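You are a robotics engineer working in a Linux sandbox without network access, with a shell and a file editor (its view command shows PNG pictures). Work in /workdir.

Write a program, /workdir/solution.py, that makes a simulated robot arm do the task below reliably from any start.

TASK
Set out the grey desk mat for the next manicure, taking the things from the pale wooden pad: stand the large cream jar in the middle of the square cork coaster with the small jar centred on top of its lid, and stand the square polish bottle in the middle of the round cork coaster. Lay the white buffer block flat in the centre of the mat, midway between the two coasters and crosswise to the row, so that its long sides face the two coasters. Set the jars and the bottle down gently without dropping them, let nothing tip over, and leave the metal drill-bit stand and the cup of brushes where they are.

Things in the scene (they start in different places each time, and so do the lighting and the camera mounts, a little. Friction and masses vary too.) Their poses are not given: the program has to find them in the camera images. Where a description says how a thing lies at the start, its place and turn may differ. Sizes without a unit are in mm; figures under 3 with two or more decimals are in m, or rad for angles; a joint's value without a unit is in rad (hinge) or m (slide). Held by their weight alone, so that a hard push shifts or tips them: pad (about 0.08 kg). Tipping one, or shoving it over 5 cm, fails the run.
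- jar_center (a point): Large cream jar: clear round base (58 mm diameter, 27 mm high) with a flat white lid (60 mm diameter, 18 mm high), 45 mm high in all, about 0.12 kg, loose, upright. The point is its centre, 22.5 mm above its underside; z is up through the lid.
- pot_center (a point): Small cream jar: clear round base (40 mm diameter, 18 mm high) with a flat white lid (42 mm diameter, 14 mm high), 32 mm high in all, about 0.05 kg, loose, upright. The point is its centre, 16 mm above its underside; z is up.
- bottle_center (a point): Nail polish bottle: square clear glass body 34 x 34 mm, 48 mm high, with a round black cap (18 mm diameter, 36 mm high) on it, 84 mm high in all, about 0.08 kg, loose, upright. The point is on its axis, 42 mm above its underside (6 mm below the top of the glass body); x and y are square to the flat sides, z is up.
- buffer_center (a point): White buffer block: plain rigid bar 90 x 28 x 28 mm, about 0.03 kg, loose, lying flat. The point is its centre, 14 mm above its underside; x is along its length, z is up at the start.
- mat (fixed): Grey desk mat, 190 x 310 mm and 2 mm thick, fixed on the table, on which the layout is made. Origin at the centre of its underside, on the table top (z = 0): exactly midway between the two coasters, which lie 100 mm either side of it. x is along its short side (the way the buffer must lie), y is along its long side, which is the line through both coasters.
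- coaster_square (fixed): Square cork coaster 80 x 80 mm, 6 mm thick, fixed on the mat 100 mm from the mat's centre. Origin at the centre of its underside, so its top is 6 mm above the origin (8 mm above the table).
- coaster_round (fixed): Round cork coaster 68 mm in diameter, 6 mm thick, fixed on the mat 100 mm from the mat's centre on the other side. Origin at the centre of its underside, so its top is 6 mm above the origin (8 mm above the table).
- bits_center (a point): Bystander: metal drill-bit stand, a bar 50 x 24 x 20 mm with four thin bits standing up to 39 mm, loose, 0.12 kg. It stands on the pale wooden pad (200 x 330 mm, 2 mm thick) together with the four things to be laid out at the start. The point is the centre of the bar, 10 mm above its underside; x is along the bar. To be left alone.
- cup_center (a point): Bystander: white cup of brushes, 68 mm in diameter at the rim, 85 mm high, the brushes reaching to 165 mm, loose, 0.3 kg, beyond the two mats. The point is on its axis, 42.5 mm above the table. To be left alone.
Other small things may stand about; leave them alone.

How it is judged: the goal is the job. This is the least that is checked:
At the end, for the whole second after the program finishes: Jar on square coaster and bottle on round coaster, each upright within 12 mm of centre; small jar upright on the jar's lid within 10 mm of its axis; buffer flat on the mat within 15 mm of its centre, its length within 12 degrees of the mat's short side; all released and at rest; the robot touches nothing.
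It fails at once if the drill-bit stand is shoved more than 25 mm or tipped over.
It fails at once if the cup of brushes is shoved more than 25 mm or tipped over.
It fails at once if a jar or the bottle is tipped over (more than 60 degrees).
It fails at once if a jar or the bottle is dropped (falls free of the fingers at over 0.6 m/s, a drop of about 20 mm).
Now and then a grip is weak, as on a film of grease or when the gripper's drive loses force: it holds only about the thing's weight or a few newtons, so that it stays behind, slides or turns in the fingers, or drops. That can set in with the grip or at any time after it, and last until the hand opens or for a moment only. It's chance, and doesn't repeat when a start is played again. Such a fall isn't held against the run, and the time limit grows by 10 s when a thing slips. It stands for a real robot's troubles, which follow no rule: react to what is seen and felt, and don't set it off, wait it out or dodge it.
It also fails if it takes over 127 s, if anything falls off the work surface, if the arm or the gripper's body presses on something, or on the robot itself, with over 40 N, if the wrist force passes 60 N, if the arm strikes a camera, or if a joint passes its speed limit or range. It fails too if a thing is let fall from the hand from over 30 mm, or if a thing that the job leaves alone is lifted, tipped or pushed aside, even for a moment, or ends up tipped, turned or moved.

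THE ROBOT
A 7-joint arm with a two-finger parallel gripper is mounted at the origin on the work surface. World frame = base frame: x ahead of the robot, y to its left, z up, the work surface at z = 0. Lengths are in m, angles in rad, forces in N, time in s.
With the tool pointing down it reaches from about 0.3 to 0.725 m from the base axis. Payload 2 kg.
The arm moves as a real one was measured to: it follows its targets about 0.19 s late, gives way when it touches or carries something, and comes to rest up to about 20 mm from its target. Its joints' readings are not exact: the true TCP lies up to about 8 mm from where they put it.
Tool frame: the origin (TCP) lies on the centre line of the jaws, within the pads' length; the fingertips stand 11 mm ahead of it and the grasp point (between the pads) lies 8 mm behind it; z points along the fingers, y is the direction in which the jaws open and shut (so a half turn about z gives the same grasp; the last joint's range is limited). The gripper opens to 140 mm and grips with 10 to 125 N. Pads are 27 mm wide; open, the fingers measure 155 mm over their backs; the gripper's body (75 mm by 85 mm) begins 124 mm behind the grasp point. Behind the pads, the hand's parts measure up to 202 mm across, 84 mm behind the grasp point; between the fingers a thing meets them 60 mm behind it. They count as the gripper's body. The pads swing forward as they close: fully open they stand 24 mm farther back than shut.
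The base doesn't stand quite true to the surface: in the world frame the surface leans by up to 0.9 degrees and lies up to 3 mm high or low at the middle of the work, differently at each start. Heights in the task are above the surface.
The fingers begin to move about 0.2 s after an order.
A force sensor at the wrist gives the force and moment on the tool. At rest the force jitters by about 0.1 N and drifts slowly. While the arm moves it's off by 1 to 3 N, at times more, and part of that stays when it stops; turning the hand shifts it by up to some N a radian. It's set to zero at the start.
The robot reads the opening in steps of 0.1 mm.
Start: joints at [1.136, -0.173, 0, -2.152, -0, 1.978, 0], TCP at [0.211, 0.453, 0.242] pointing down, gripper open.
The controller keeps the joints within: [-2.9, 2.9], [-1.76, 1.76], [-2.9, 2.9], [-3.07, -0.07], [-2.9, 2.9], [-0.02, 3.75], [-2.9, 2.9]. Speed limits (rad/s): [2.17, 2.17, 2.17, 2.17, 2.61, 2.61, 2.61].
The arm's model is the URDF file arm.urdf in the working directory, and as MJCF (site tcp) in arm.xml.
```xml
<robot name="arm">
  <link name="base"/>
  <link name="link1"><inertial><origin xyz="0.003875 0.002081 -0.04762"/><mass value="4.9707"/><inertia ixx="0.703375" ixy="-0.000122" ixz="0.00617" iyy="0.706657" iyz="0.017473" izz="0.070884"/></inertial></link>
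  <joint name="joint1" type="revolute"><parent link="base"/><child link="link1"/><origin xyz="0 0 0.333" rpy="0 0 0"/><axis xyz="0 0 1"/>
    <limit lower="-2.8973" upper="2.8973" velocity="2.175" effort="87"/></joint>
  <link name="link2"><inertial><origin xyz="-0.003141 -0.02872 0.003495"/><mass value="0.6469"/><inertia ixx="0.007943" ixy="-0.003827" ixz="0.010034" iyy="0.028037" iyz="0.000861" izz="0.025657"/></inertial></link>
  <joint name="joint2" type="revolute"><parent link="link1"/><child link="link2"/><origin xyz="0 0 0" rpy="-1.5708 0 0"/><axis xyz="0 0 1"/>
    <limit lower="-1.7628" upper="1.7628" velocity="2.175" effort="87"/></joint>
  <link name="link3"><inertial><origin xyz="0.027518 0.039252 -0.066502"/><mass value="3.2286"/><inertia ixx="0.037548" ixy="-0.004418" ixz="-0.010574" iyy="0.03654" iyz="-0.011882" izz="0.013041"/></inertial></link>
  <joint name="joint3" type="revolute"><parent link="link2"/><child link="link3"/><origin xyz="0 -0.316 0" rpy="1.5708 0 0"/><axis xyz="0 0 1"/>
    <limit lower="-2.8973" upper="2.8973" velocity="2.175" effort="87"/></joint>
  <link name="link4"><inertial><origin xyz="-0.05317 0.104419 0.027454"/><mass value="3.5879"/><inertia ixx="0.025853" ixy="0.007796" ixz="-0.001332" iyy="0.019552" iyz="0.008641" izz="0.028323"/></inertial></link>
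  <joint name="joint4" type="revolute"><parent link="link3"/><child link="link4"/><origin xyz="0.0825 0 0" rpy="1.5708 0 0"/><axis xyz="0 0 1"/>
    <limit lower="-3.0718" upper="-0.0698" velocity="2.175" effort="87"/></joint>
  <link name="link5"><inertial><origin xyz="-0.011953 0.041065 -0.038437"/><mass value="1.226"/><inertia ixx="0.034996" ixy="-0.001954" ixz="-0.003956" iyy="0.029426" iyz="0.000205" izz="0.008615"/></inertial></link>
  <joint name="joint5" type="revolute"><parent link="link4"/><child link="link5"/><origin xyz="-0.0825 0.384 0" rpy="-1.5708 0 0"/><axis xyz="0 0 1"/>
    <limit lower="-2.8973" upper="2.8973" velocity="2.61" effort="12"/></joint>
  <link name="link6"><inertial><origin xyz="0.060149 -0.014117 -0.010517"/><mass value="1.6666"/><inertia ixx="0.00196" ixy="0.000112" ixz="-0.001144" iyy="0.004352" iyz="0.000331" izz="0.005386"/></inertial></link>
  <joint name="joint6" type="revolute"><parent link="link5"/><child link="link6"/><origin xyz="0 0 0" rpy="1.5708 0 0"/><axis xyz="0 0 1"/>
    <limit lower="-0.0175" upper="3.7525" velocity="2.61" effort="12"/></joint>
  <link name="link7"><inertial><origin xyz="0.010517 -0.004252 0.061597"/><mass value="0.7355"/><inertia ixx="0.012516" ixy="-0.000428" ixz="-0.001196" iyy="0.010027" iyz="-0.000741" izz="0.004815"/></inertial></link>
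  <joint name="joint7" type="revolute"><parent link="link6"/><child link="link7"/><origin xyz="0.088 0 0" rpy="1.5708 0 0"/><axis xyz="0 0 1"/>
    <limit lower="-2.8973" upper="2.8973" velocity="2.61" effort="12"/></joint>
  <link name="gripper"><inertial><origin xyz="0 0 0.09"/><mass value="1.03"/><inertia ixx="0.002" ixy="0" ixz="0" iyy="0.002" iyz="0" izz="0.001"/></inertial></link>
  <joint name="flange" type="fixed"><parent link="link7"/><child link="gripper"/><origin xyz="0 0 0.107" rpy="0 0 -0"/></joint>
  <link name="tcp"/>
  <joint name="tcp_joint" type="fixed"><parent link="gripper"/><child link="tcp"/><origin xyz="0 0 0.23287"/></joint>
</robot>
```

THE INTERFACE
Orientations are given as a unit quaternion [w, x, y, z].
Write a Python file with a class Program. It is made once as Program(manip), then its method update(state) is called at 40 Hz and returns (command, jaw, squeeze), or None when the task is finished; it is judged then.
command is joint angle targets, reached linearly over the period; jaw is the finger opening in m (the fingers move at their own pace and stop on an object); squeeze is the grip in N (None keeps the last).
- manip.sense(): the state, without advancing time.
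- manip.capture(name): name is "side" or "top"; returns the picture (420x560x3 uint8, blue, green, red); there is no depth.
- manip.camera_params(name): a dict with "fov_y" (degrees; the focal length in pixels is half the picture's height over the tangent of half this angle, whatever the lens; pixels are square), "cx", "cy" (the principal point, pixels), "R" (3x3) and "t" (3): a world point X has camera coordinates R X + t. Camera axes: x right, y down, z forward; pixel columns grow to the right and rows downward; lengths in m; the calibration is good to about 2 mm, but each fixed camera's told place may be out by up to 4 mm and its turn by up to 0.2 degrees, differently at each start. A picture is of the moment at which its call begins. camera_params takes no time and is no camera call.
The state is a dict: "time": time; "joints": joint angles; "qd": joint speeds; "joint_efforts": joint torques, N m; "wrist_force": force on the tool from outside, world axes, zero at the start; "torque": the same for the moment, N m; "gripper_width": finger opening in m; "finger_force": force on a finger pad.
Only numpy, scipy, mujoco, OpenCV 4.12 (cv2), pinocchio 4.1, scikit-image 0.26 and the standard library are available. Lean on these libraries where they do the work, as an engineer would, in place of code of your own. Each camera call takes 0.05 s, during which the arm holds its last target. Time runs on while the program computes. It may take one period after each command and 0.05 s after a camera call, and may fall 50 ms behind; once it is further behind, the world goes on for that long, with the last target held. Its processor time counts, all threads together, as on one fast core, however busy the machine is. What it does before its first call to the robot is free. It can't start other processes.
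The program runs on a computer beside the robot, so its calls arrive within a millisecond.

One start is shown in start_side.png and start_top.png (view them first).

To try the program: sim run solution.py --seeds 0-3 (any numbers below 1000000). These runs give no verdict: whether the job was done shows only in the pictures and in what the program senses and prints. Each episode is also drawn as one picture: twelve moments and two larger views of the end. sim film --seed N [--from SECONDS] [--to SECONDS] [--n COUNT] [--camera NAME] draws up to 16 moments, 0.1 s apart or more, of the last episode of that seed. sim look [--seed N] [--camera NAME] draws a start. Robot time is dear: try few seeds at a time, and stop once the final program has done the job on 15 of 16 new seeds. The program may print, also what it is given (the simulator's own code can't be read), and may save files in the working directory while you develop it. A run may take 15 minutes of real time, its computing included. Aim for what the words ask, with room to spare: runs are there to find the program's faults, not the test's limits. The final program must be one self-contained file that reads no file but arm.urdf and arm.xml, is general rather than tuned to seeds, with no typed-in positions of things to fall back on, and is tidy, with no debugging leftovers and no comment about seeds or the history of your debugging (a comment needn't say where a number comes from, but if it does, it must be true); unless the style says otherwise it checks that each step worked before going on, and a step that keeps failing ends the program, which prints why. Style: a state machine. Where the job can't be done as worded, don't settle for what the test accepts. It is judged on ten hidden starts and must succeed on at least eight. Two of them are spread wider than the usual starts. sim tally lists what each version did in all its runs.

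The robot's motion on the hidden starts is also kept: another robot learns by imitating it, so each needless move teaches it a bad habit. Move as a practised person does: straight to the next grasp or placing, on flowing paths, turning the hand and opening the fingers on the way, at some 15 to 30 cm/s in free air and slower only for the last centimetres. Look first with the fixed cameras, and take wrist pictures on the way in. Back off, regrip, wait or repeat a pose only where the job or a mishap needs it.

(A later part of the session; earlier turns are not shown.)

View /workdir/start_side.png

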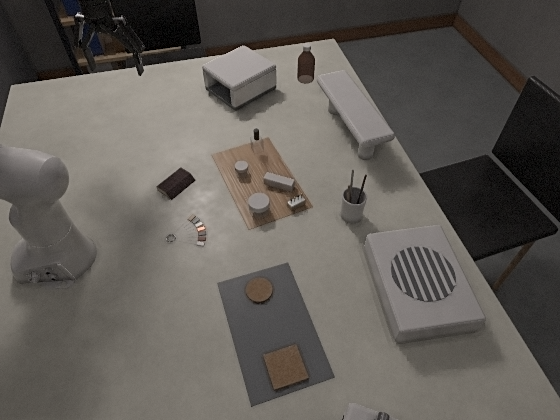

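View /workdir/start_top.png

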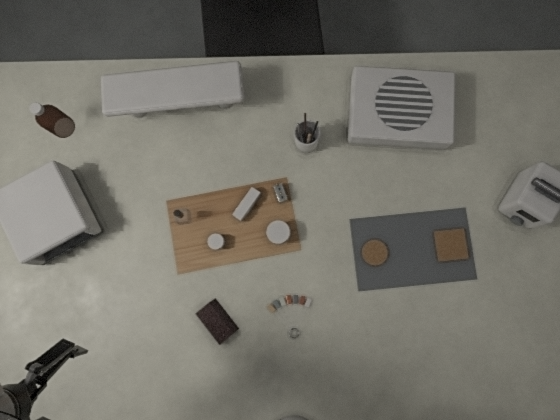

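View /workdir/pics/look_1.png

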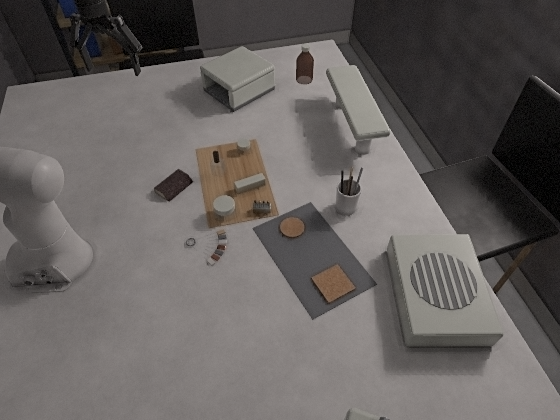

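```bash
cd /workdir; mkdir -p dev data; cat > dev/grab.py <<'E'
import numpy as np, pickle, time, os, glob
class Program:
    def __init__(s, manip):
        s.m=manip
    def update(s, st):
        d={'st':st}
        for n in ('top','side'):
            d[n]=[s.m.capture(n) for _ in range(4)]
            d[n+'_p']=s.m.camera_params(n)
        k=len(glob.glob('/workdir/data/g*.pkl'))
        print(k,st,d['top_p'],d['side_p'])
        import hashlib
        pickle.dump(d,open('/workdir/data/g_%s.pkl'%hashlib.md5(d['top'][0].tobytes()).hexdigest()[:6],'wb'))
        print(hashlib.md5(d['top'][0].tobytes()).hexdigest()[:6])
        return None
E
time sim run dev/grab.py --seeds 0-3; ls data pics
```

```text
seed 0: ran (1.7 s)
  peaks (forces smoothed over 0.04 s; joint_speed as a share of its limit): {'wrist_N': 0.07, 'joint_speed': 0.0}
  printed:
    3 {'time': 0.0, 'joints': array([ 1.13599779e+00, -1.73973983e-01,  4.61350914e-06, -2.15502549e+00,
            1.95542656e-07,  1.97855805e+00,  4.04288696e-06]), 'qd': array([-0.00141087, -0.00049889, -0.00119826, -0.00035734,  0.00056415,
            0.00159041,  0.00033958]), 'joint_efforts': array([ -0.11780218, -25.86697935,  -0.30243001,  24.23311598,
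             0.63996542,   2.6415484 ,   0.07159413]), 'wrist_force': array([0., 0., 0.]), 'torque': array([-0.0017705 , -0.00114522, -0.00266311]), 'finger_force': 0.0, 'gripper_width': 0.140026} {'fov_y': 50.045436759895956, 'cx': 292.69004239975754, 'cy': 213.51746575933373, 'R': array([[-0.0058887 , -0.99996247, -0.00635531],
           [-0.98639157,  0.00685281, -0.16427026],
           [ 0.16430764,  0.00530148, -0.9863949 ]]), 't': array([-0.03119279,  0.56786663,  1.1078447 ])} {'fov_y': 52.099927646522865, 'cx': 275.5165969477554, 'cy': 209.63747954842037, 'R': array([[ 0.97700077, -0.21320292,  0.00374324],
           [-0.15996136, -0.7444038 , -0.64828647],
           [ 0.14100305,  0.63277761, -0.76138731]]), 't': array([-0.56251652,  0.10469802,  1.12379561])}
    bcf736
seed 1: ran (1.7 s)
  peaks (forces smoothed over 0.04 s; joint_speed as a share of its limit): {'wrist_N': 0.04, 'joint_speed': 0.0}
  printed:
    0 {'time': 0.0, 'joints': array([ 1.13600043e+00, -1.73950964e-01,  6.42882853e-07, -2.15501432e+00,
            6.98461652e-07,  1.97856809e+00, -1.14276217e-06]), 'qd': array([-0.00122169, -0.00027006,  0.001696  ,  0.00124935,  0.00094521,
            0.0008931 ,  0.00062401]), 'joint_efforts': array([ -0.31561833, -25.45848988,  -0.52349897,  24.32916827,
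             0.65424676,   2.6814833 ,   0.0722472 ]), 'wrist_force': array([0., 0., 0.]), 'torque': array([ 0.00262798, -0.0060127 ,  0.00177892]), 'finger_force': 0.0, 'gripper_width': 0.140026} {'fov_y': 50.045436759895956, 'cx': 292.69004239975754, 'cy': 213.51746575933373, 'R': array([[-0.01999222, -0.9997985 , -0.00180902],
           [-0.98681362,  0.02002319, -0.1606174 ],
           [ 0.16062126, -0.00142594, -0.98701508]]), 't': array([-0.01050677,  0.56705607,  1.13174302])} {'fov_y': 52.099927646522865, 'cx': 275.5165969477554, 'cy': 209.63747954842037, 'R': array([[ 0.97070586, -0.23842146, -0.02975483],
           [-0.20321828, -0.7486211 , -0.6310854 ],
           [ 0.12818921,  0.61864502, -0.77514248]]), 't': array([-0.55252751,  0.13523551,  1.13076908])}
    6ec0f1
seed 2: ran (1.7 s)
  peaks (forces smoothed over 0.04 s; joint_speed as a share of its limit): {'wrist_N': 0.06, 'joint_speed': 0.0}
  printed:
    2 {'time': 0.0, 'joints': array([ 1.13600383e+00, -1.73976244e-01,  2.40426834e-06, -2.15502831e+00,
           -2.19953200e-06,  1.97856452e+00,  6.07440402e-07]), 'qd': array([ 9.42461429e-04,  4.28337195e-04,  7.14386232e-04, -1.48460666e-03,
            4.86858723e-04, -5.30830399e-04,  3.31662943e-05]), 'joint_efforts': array([ -0.06903383, -25.95390589,  -0.26614682,  24.21551849,
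             0.64637808,   2.63547302,   0.04968773]), 'wrist_force': array([0., 0., 0.]), 'torque': array([ 0.00066185,  0.00345291, -0.00188058]), 'finger_force': 0.0, 'gripper_width': 0.140026} {'fov_y': 50.045436759895956, 'cx': 292.69004239975754, 'cy': 213.51746575933373, 'R': array([[ 0.01469358, -0.99973723,  0.01759474],
           [-0.98530809, -0.01747147, -0.16989032],
           [ 0.17015309, -0.01483995, -0.98530589]]), 't': array([-0.04257605,  0.56860445,  1.12722461])} {'fov_y': 52.099927646522865, 'cx': 275.5165969477554, 'cy': 209.63747954842037, 'R': array([[ 0.97180048, -0.23563887,  0.00884055],
           [-0.17861378, -0.76006433, -0.62481943],
           [ 0.15395113,  0.60562078, -0.78071923]]), 't': array([-0.57141993,  0.10791366,  1.13186608])}
    c29060
seed 3: ran (1.7 s)
  peaks (forces smoothed over 0.04 s; joint_speed as a share of its limit): {'wrist_N': 0.04, 'joint_speed': 0.0}
  printed:
    1 {'time': 0.0, 'joints': array([ 1.13600139e+00, -1.73976285e-01, -4.00182642e-05, -2.15502832e+00,
            4.22405616e-06,  1.97856154e+00,  1.48687586e-06]), 'qd': array([ 2.84354039e-04,  8.35989717e-04, -1.99966304e-05, -6.60519635e-04,
            1.25065602e-04, -6.79640842e-04,  1.47124401e-05]), 'joint_efforts': array([  0.30609572, -25.93360462,   0.16275955,  24.19831517,
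             0.66008659,   2.64744268,   0.07363211]), 'wrist_force': array([0., 0., 0.]), 'torque': array([-0.00174904, -0.00243148, -0.00371815]), 'finger_force': 0.0, 'gripper_width': 0.140026} {'fov_y': 50.045436759895956, 'cx': 292.69004239975754, 'cy': 213.51746575933373, 'R': array([[ 0.0232851 , -0.99965632, -0.01204355],
           [-0.98793741, -0.02116401, -0.15340064],
           [ 0.15309303,  0.01547022, -0.98809068]]), 't': array([-0.01949798,  0.54745613,  1.13499408])} {'fov_y': 52.099927646522865, 'cx': 275.5165969477554, 'cy': 209.63747954842037, 'R': array([[ 0.97344645, -0.22799478,  0.02050323],
           [-0.16248559, -0.75127361, -0.63967679],
           [ 0.1612465 ,  0.61935962, -0.7683705 ]]), 't': array([-0.54825596,  0.10313362,  1.09772976])}
    835eb5
4 run
data:
g_6ec0f1.pkl
g_835eb5.pkl
g_bcf736.pkl
g_c29060.pkl

pics:
look_1.png

real	0m5.618s
user	0m0.038s
sys	0m0.000s
```

```bash
cd /workdir; cd data; mv g_bcf736.pkl s0.pkl; mv g_6ec0f1.pkl s1.pkl; mv g_c29060.pkl s2.pkl; mv g_835eb5.pkl s3.pkl; cd ..
for s in 4 5 6 7 8 9 10 11 12 13 14 15; do sim look --seed $s --camera top >/dev/null; done; ls pics
cat > dev/v1.py <<'E'
import pickle,cv2,numpy as np,glob
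rows=[]
for s in range(4):
    d=pickle.load(open(f'data/s{s}.pkl','rb'))
    t=np.mean(d['top'],0); sd=np.mean(d['side'],0)
    print(np.std(np.array(d['top'],float),0,ddof=1).mean())
    rows.append(np.hstack([cv2.resize(t[130:330,130:330],None,fx=4,fy=4,interpolation=cv2.INTER_CUBIC),cv2.resize(sd[100:300,160:360],None,fx=4,fy=4,interpolation=cv2.INTER_CUBIC)]))
cv2.imwrite('pics/a.png',np.vstack(rows[:2]).clip(0,255).astype('uint8'))
cv2.imwrite('pics/b.png',np.vstack(rows[2:]).clip(0,255).astype('uint8'))
fs=sorted(f for f in glob.glob('pics/look_*') if not f.endswith('look_1.png'))
ims=[cv2.imread(f) for f in fs]
cv2.imwrite('pics/c.png',np.vstack([np.hstack(ims[i:i+3]) for i in range(0,12,3)]))
E
python dev/v1.py
```

View /workdir/pics/a.png

View /workdir/pics/b.png

View /workdir/pics/c.png

```text
look_1.png
look_10.png
look_11.png
look_12.png
look_13.png
look_2.png
look_3.png
look_4.png
look_5.png
look_6.png
look_7.png
look_8.png
look_9.png
1.3183160151121198
1.293588318387716
1.505360143318521
1.3304148378896987
```

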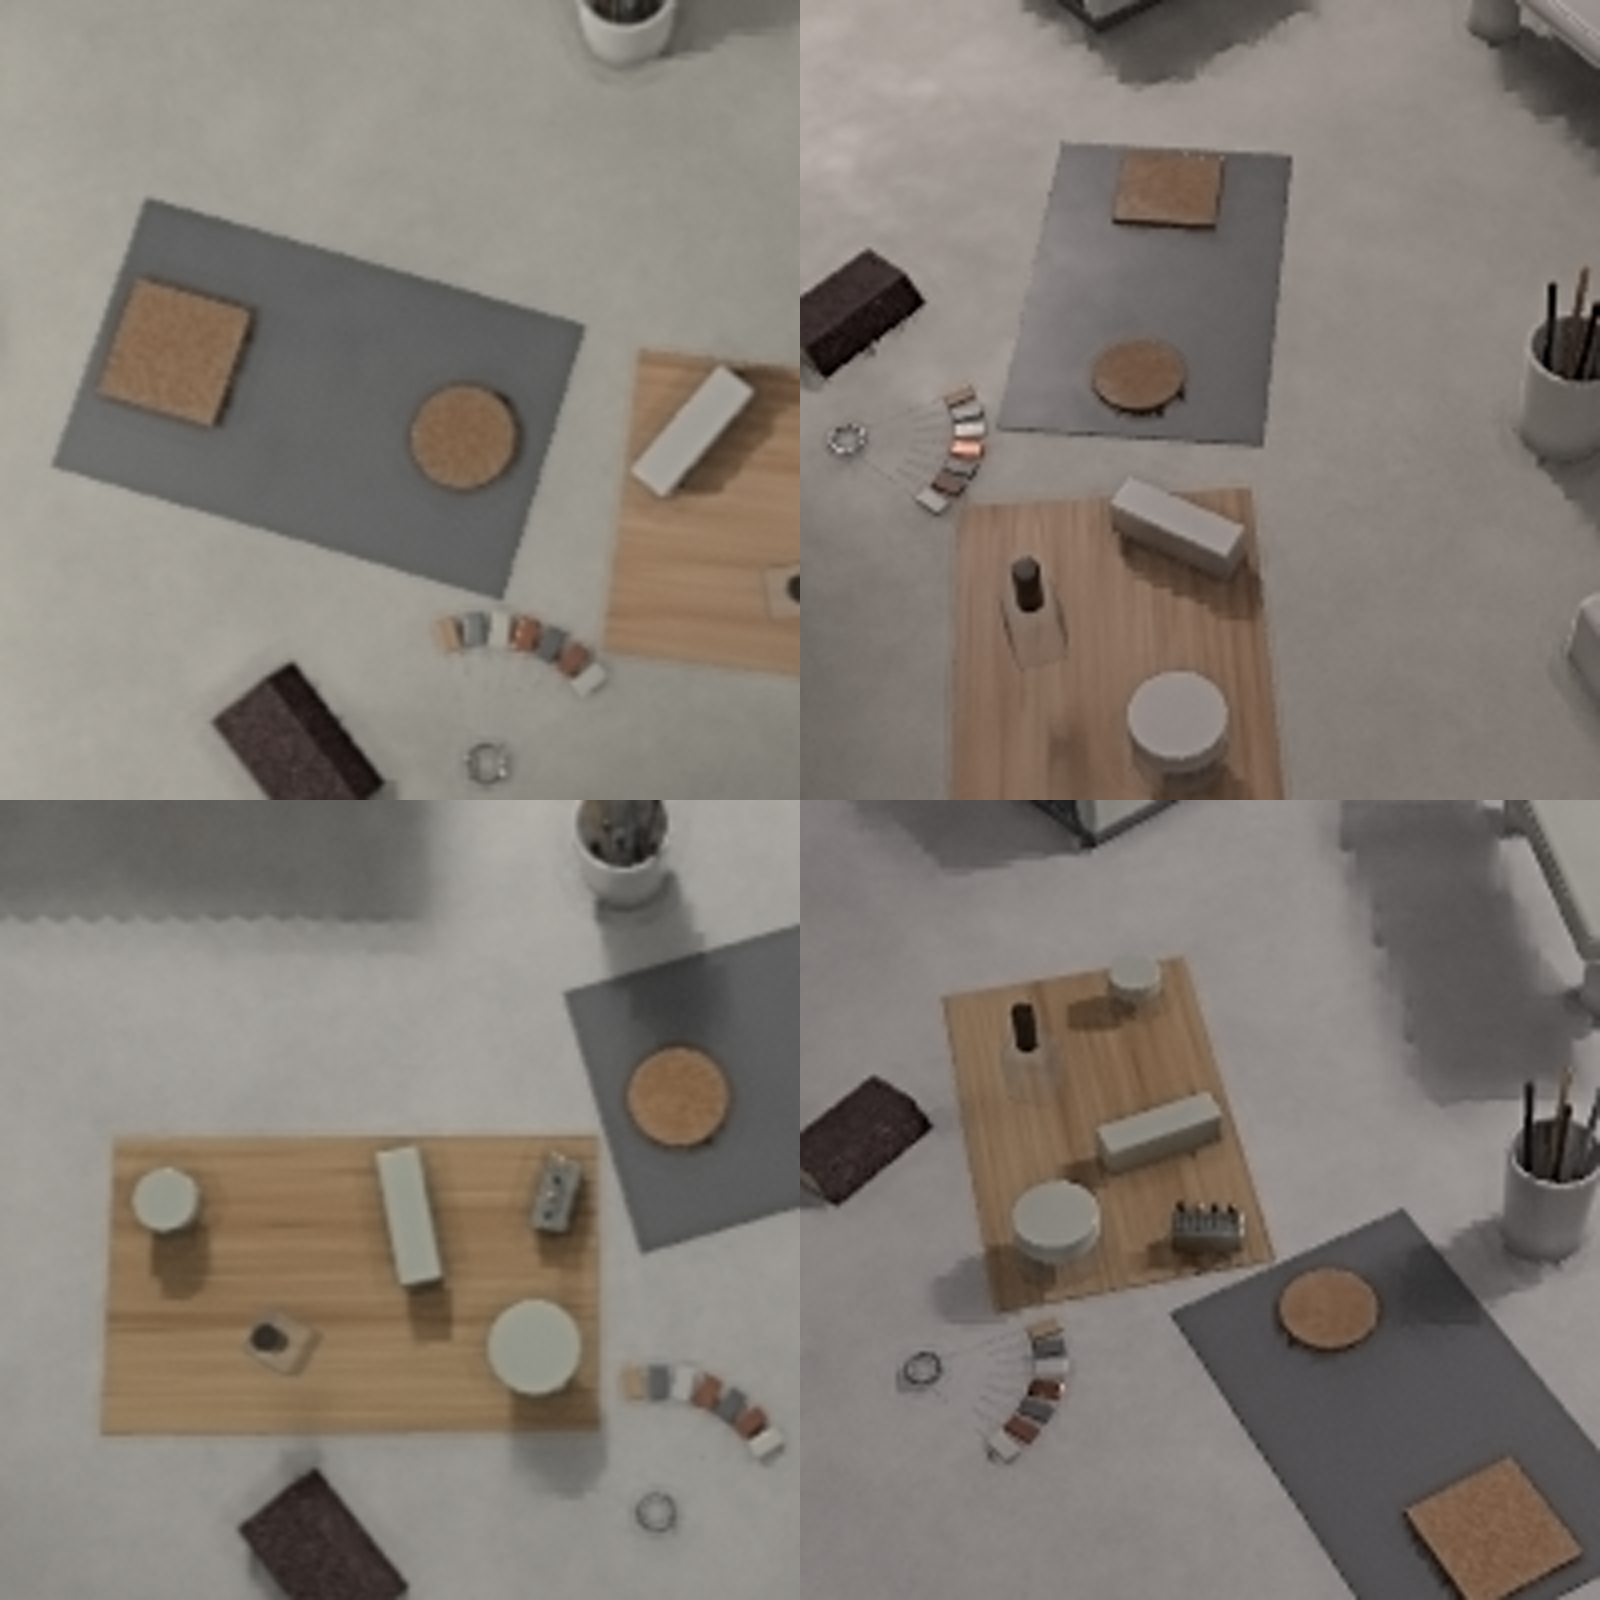

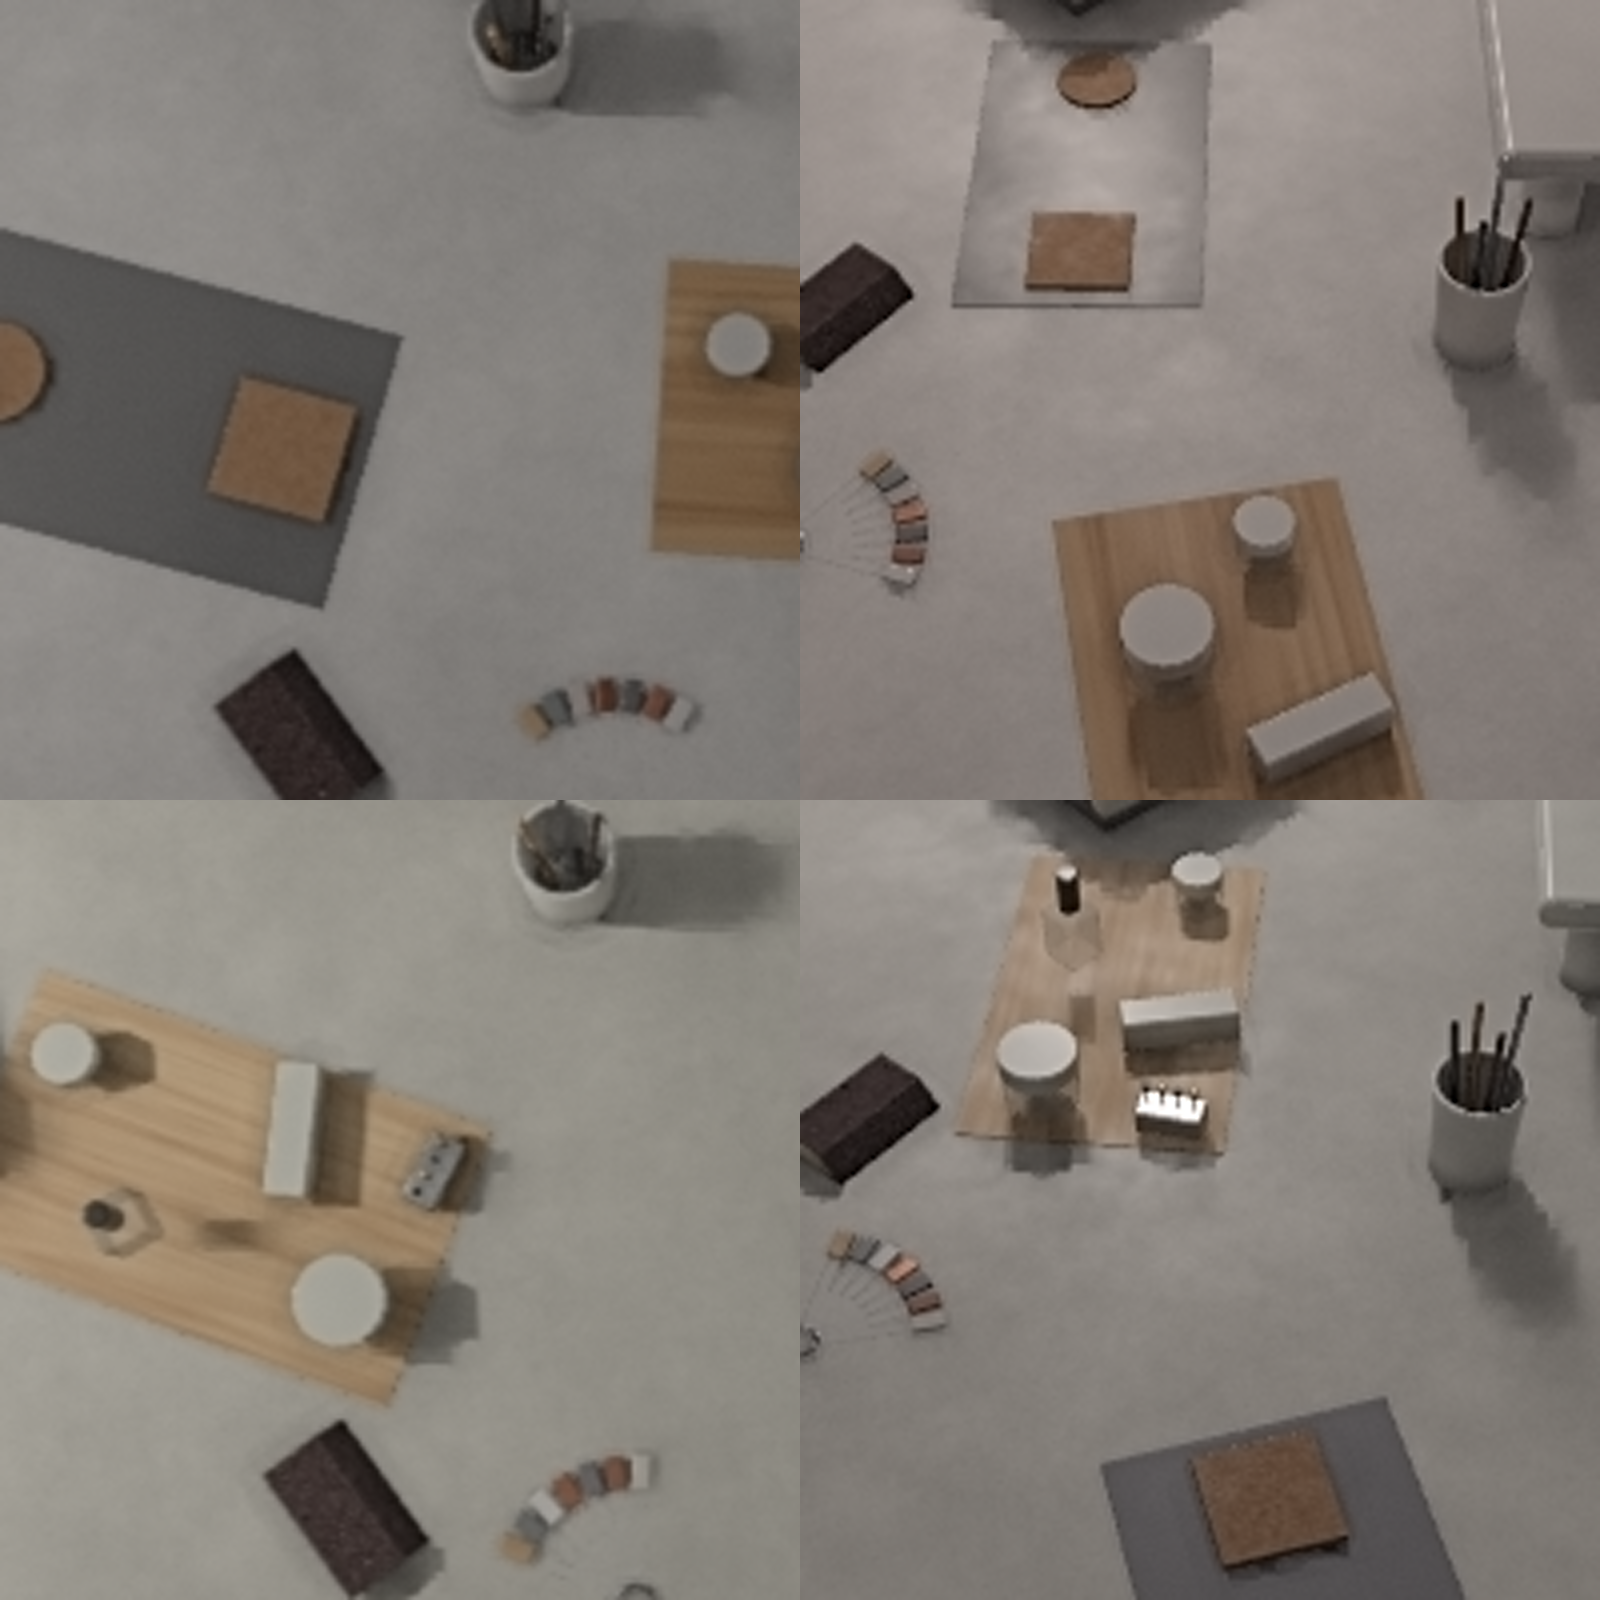

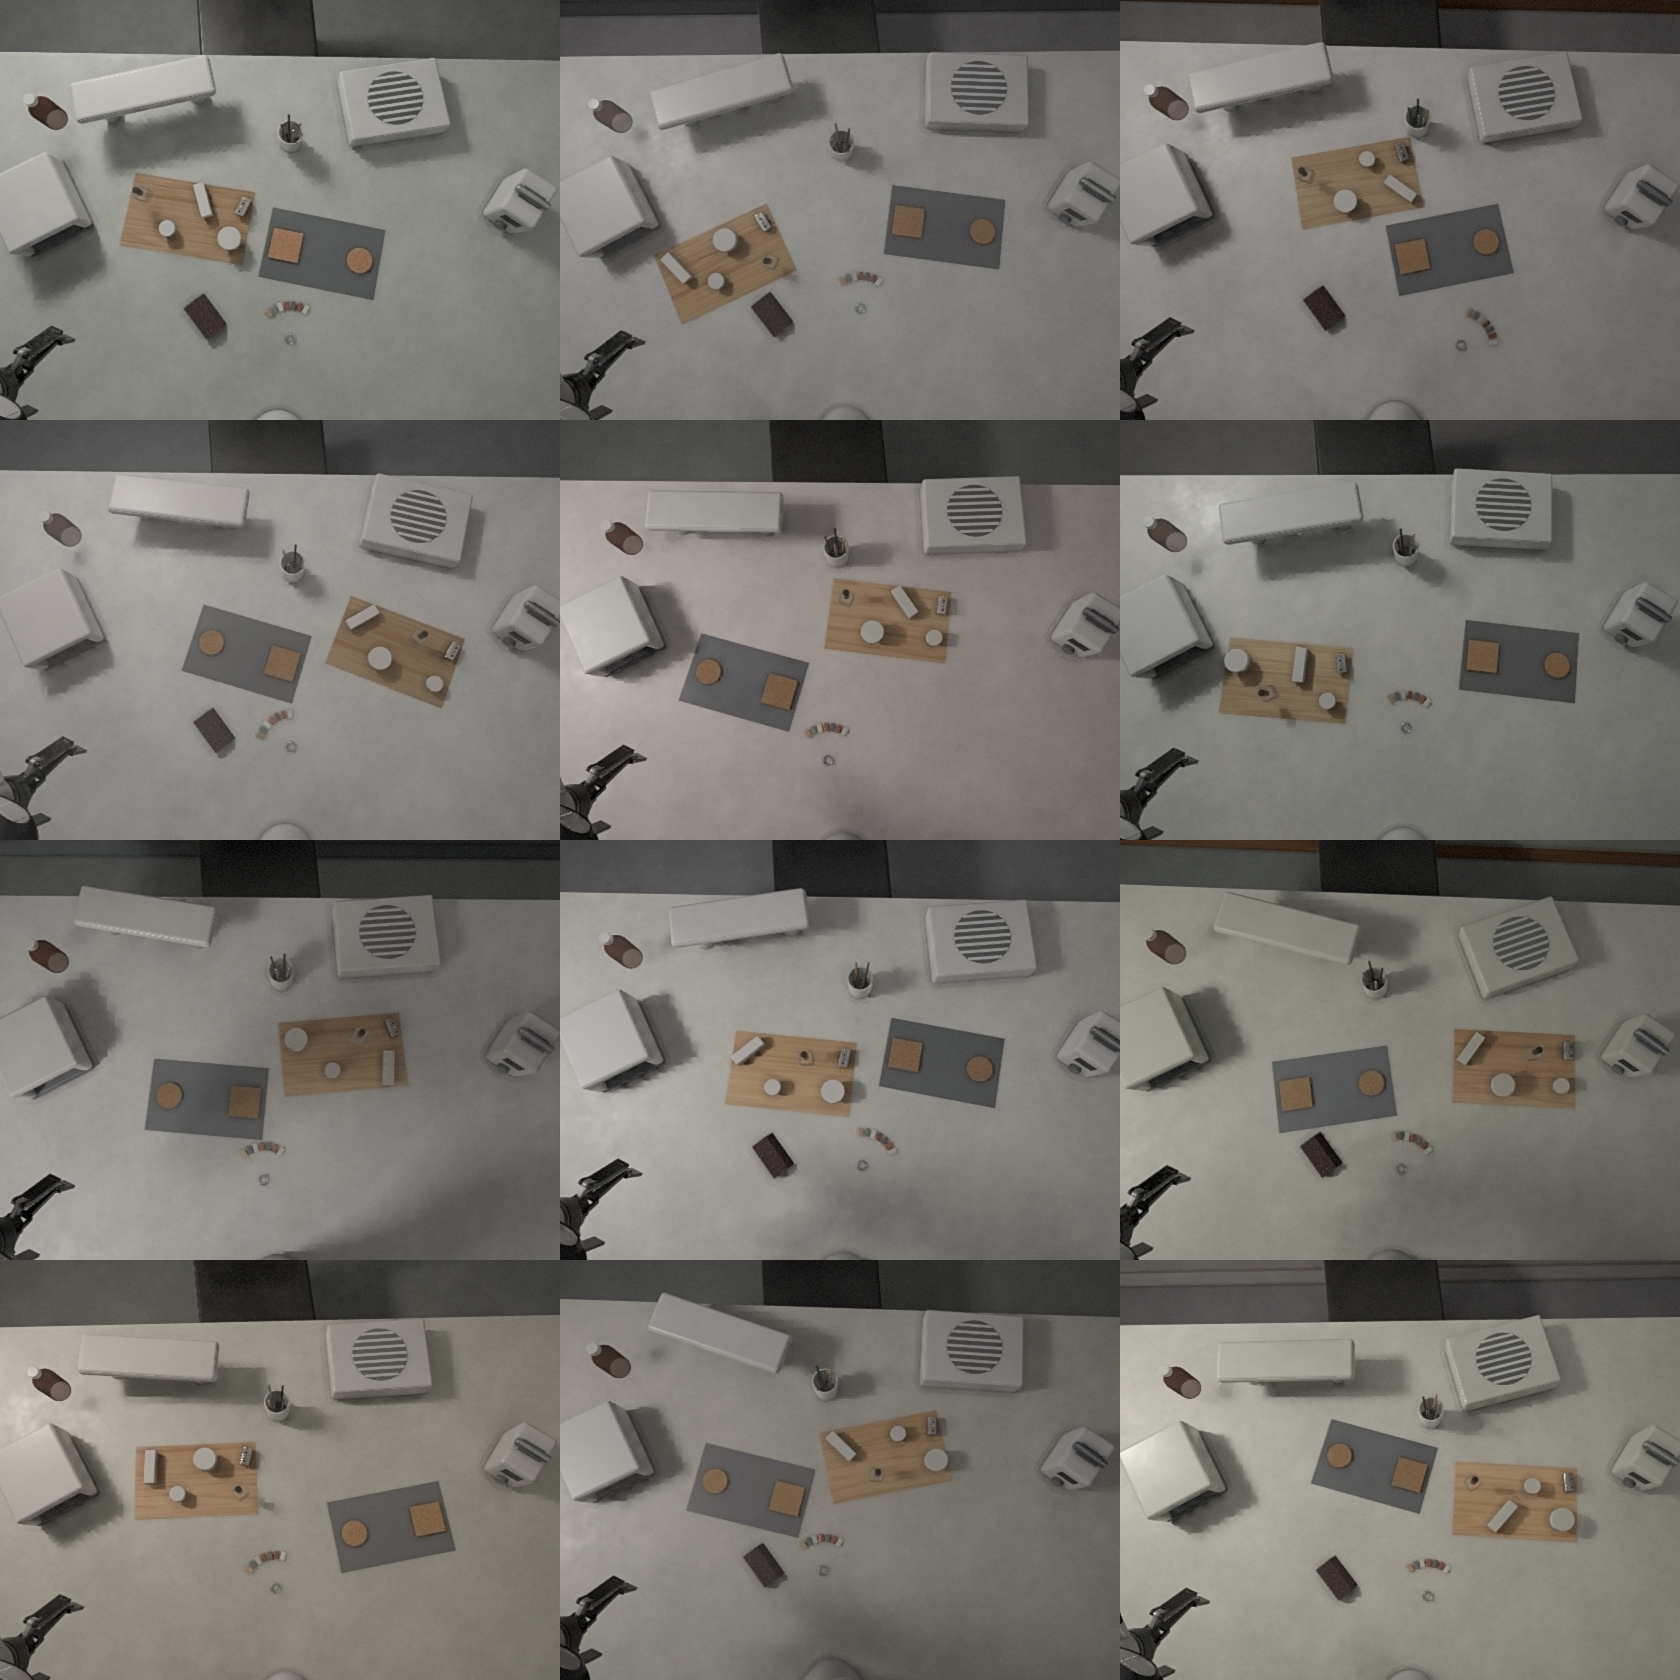

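```bash
cd /workdir; cat > dev/kin.py <<'E'
import numpy as np, mujoco
from scipy.spatial.transform import Rotation as Rot
M=mujoco.MjModel.from_xml_path('/workdir/arm.xml'); D=mujoco.MjData(M)
def fk(q):
    D.qpos[:]=q; mujoco.mj_kinematics(M,D); mujoco.mj_comPos(M,D)
    J=np.zeros((6,7)); mujoco.mj_jacSite(M,D,J[:3],J[3:],0)
    return D.site_xpos[0].copy(), D.site_xmat[0].reshape(3,3).copy(), J
def down(yaw):
    c,s=np.cos(yaw),np.sin(yaw)
    return np.array([[c,s,0],[s,-c,0],[0,0,-1.]])
def ik(p,R,q):
    q=q.copy()
    for _ in range(6):
        a,B,J=fk(q)
        e=np.r_[p-a,Rot.from_matrix(R@B.T).as_rotvec(),-q[2]]
        q+=np.linalg.solve(np.vstack([J,np.eye(7)[2]]),e)
    return q
E
cat > dev/exp1.py <<'E'
import numpy as np, pickle, sys, os
sys.path.insert(0,'/workdir/dev')
from kin import *
class Program:
    def __init__(s, manip):
        s.m=manip; s.log=[]; s.pics=[]; s.g=s.run()
    def update(s, st):
        s.st=st
        r=next(s.g,None)
        if r is None:
            pickle.dump((s.log,s.pics),open('/workdir/data/exp1.pkl','wb')); return None
        s.log.append((st,r)); return r
    def snap(s):
        for n in ('top','side'):
            st=s.m.sense(); s.pics.append((n,st,s.m.capture(n),s.m.camera_params(n)))
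    def run(s):
        print(os.getcwd(), __file__)
        q=s.st['joints'].copy(); p,R,_=fk(q); yaw=np.arctan2(R[1,0],R[0,0]); print(p,R,yaw)
        s.snap()
        for (g,y2,T,jaw,hold) in [((.55,.2,.12),0,2.0,.14,1),((.55,.2,.06),0,1.0,.09,1),((.55,.2,.04),0,2.0,.06,.6),((.56,.2,.04),0,1.0,.03,.6),((.56,.21,.04),0,1.0,0.0,.6),((.55,.15,.06),1.57,1.5,.09,.8),((.55,.15,.2),1.57,1.,.06,.5),((.5,-.25,.16),0.7,2.2,.06,1),((.66,-.1,.16),-1.2,2.,.09,1),((.4,-.05,.16),-1.57,2.,.05,1)]:
            g=np.array(g); n=int(T*40)
            for i in range(1,n+1):
                u=i/n; u=u**3*(10-15*u+6*u*u)
                q=ik(p+(g-p)*u,down(yaw+(y2-yaw)*u),q); yield q,jaw,20
            p,yaw=g,y2
            for i in range(int(hold*40)): yield q,jaw,20
            print(g,(fk(s.st['joints'])[0]-g)*1000,s.st['gripper_width'])
            s.snap()
E
sim run dev/exp1.py --seeds 0
```

```text
seed 0: ran (26.2 s)
  peaks (forces smoothed over 0.04 s; joint_speed as a share of its limit): {'wrist_N': 1.73, 'joint_speed': 0.78}
  printed:
    /workdir /workdir/dev/exp1.py
    [0.21008029 0.45234476 0.2409203 ] [[ 4.21224836e-01  9.06955634e-01 -1.05629693e-03]
     [ 9.06952821e-01 -4.21226161e-01 -2.25866389e-03]
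     [-2.49344784e-03 -6.60615001e-06 -9.99996891e-01]] 1.135999494801068
    [0.55 0.2  0.12] [-6.24006033 -5.45726727 -2.49305676] 0.140026
    [0.55 0.2  0.06] [-3.33016381 -4.75046338 -2.10914134] 0.089994
    [0.55 0.2  0.04] [-3.12452888 -4.78486827  0.74922445] 0.059996
    [0.56 0.2  0.04] [-8.12739972 -4.19144459 -0.35577103] 0.029998
    [0.56 0.21 0.04] [-6.12304483 -7.14221332 -0.52552486] 0.0
    [0.55 0.15 0.06] [ 3.52785707  1.8588005  -6.88728557] 0.089994
    [0.55 0.15 0.2 ] [ 1.38488142  1.43922586 -2.91355206] 0.059996
    [ 0.5  -0.25  0.16] [-8.6417742   2.80929792 -2.49460234] 0.059996
    [ 0.66 -0.1   0.16] [-2.36724529 -1.12038952 -3.79552596] 0.089994
    [ 0.4  -0.05  0.16] [-4.12909347 -3.12760048 -3.20302368] 0.050032
seed 0 drawn, picture: /workdir/pics/film_5_0.png
1 run
```

View /workdir/pics/film_5_0.png

```bash
cd /workdir; python -c "import matplotlib; print(matplotlib.__version__)"; cat > dev/v2.py <<'E'
import pickle,cv2,numpy as np,sys
sys.path.insert(0,'dev')
from kin import *
log,pics=pickle.load(open('data/exp1.pkl','rb'))
def proj(P,X):
    c=np.atleast_2d(X)@P['R'].T+P['t']; f=210/np.tan(np.radians(P['fov_y']/2))
    return c[:,:2]/c[:,2:]*f+[P['cx'],P['cy']]
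out={'top':[],'side':[]}
for n,st,im,P in pics:
    p,R,_=fk(st['joints']); u=proj(P,p-R[:,2]*.03)[0]
    S=4;W=100
    A=np.array([[S,0,S*W/2-S*u[0]],[0,S,S*W/2-S*u[1]]])
    c=cv2.warpAffine(im,A,(S*W,S*W),flags=cv2.INTER_CUBIC)
    c=(255*(c/255.)**.7).astype('uint8')
    w=st['gripper_width']
    for sg in(-1,1):
      for sx in (-1,1):
        v=proj(P,p+R@[sx*.0135,sg*w/2,.011])[0]@A[:,:2].T+A[:,2]
        cv2.circle(c,tuple(int(x) for x in v),2,(0,0,255),-1)
    out[n].append(c)
for n in out:
    o=out[n]+[out[n][0]*0]
    cv2.imwrite(f'pics/{n}.png',np.vstack([np.hstack(o[i:i+4]) for i in (0,4,8)]))
E
python dev/v2.py
```

View /workdir/pics/side.png

View /workdir/pics/top.png

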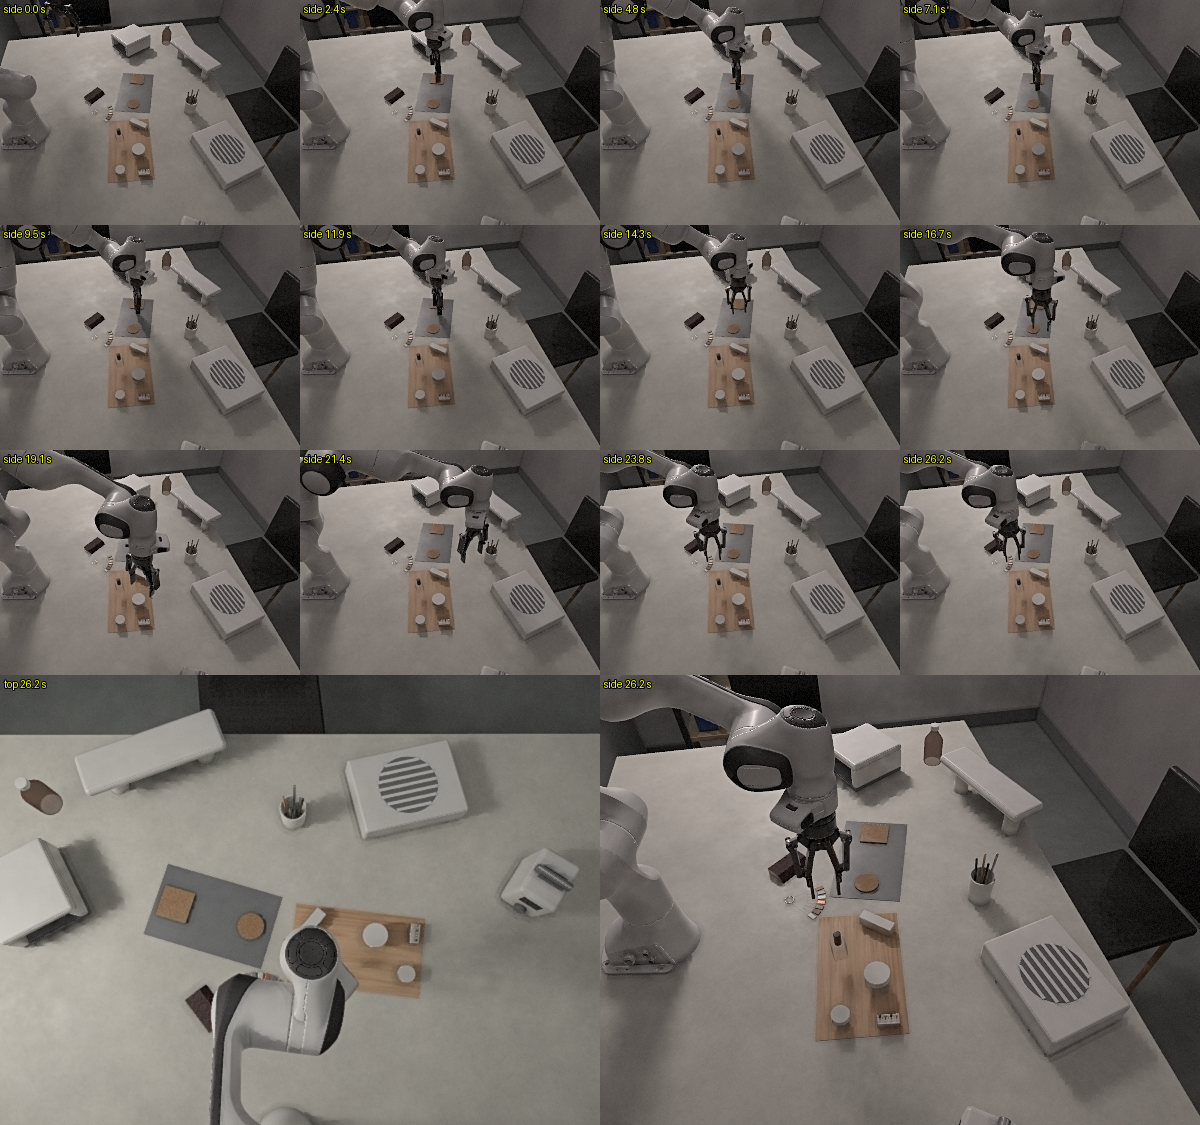

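```text
Traceback (most recent call last):
  File "<string>", line 1, in <module>
    import matplotlib; print(matplotlib.__version__)
    ^^^^^^^^^^^^^^^^^
ModuleNotFoundError: No module named 'matplotlib'
```

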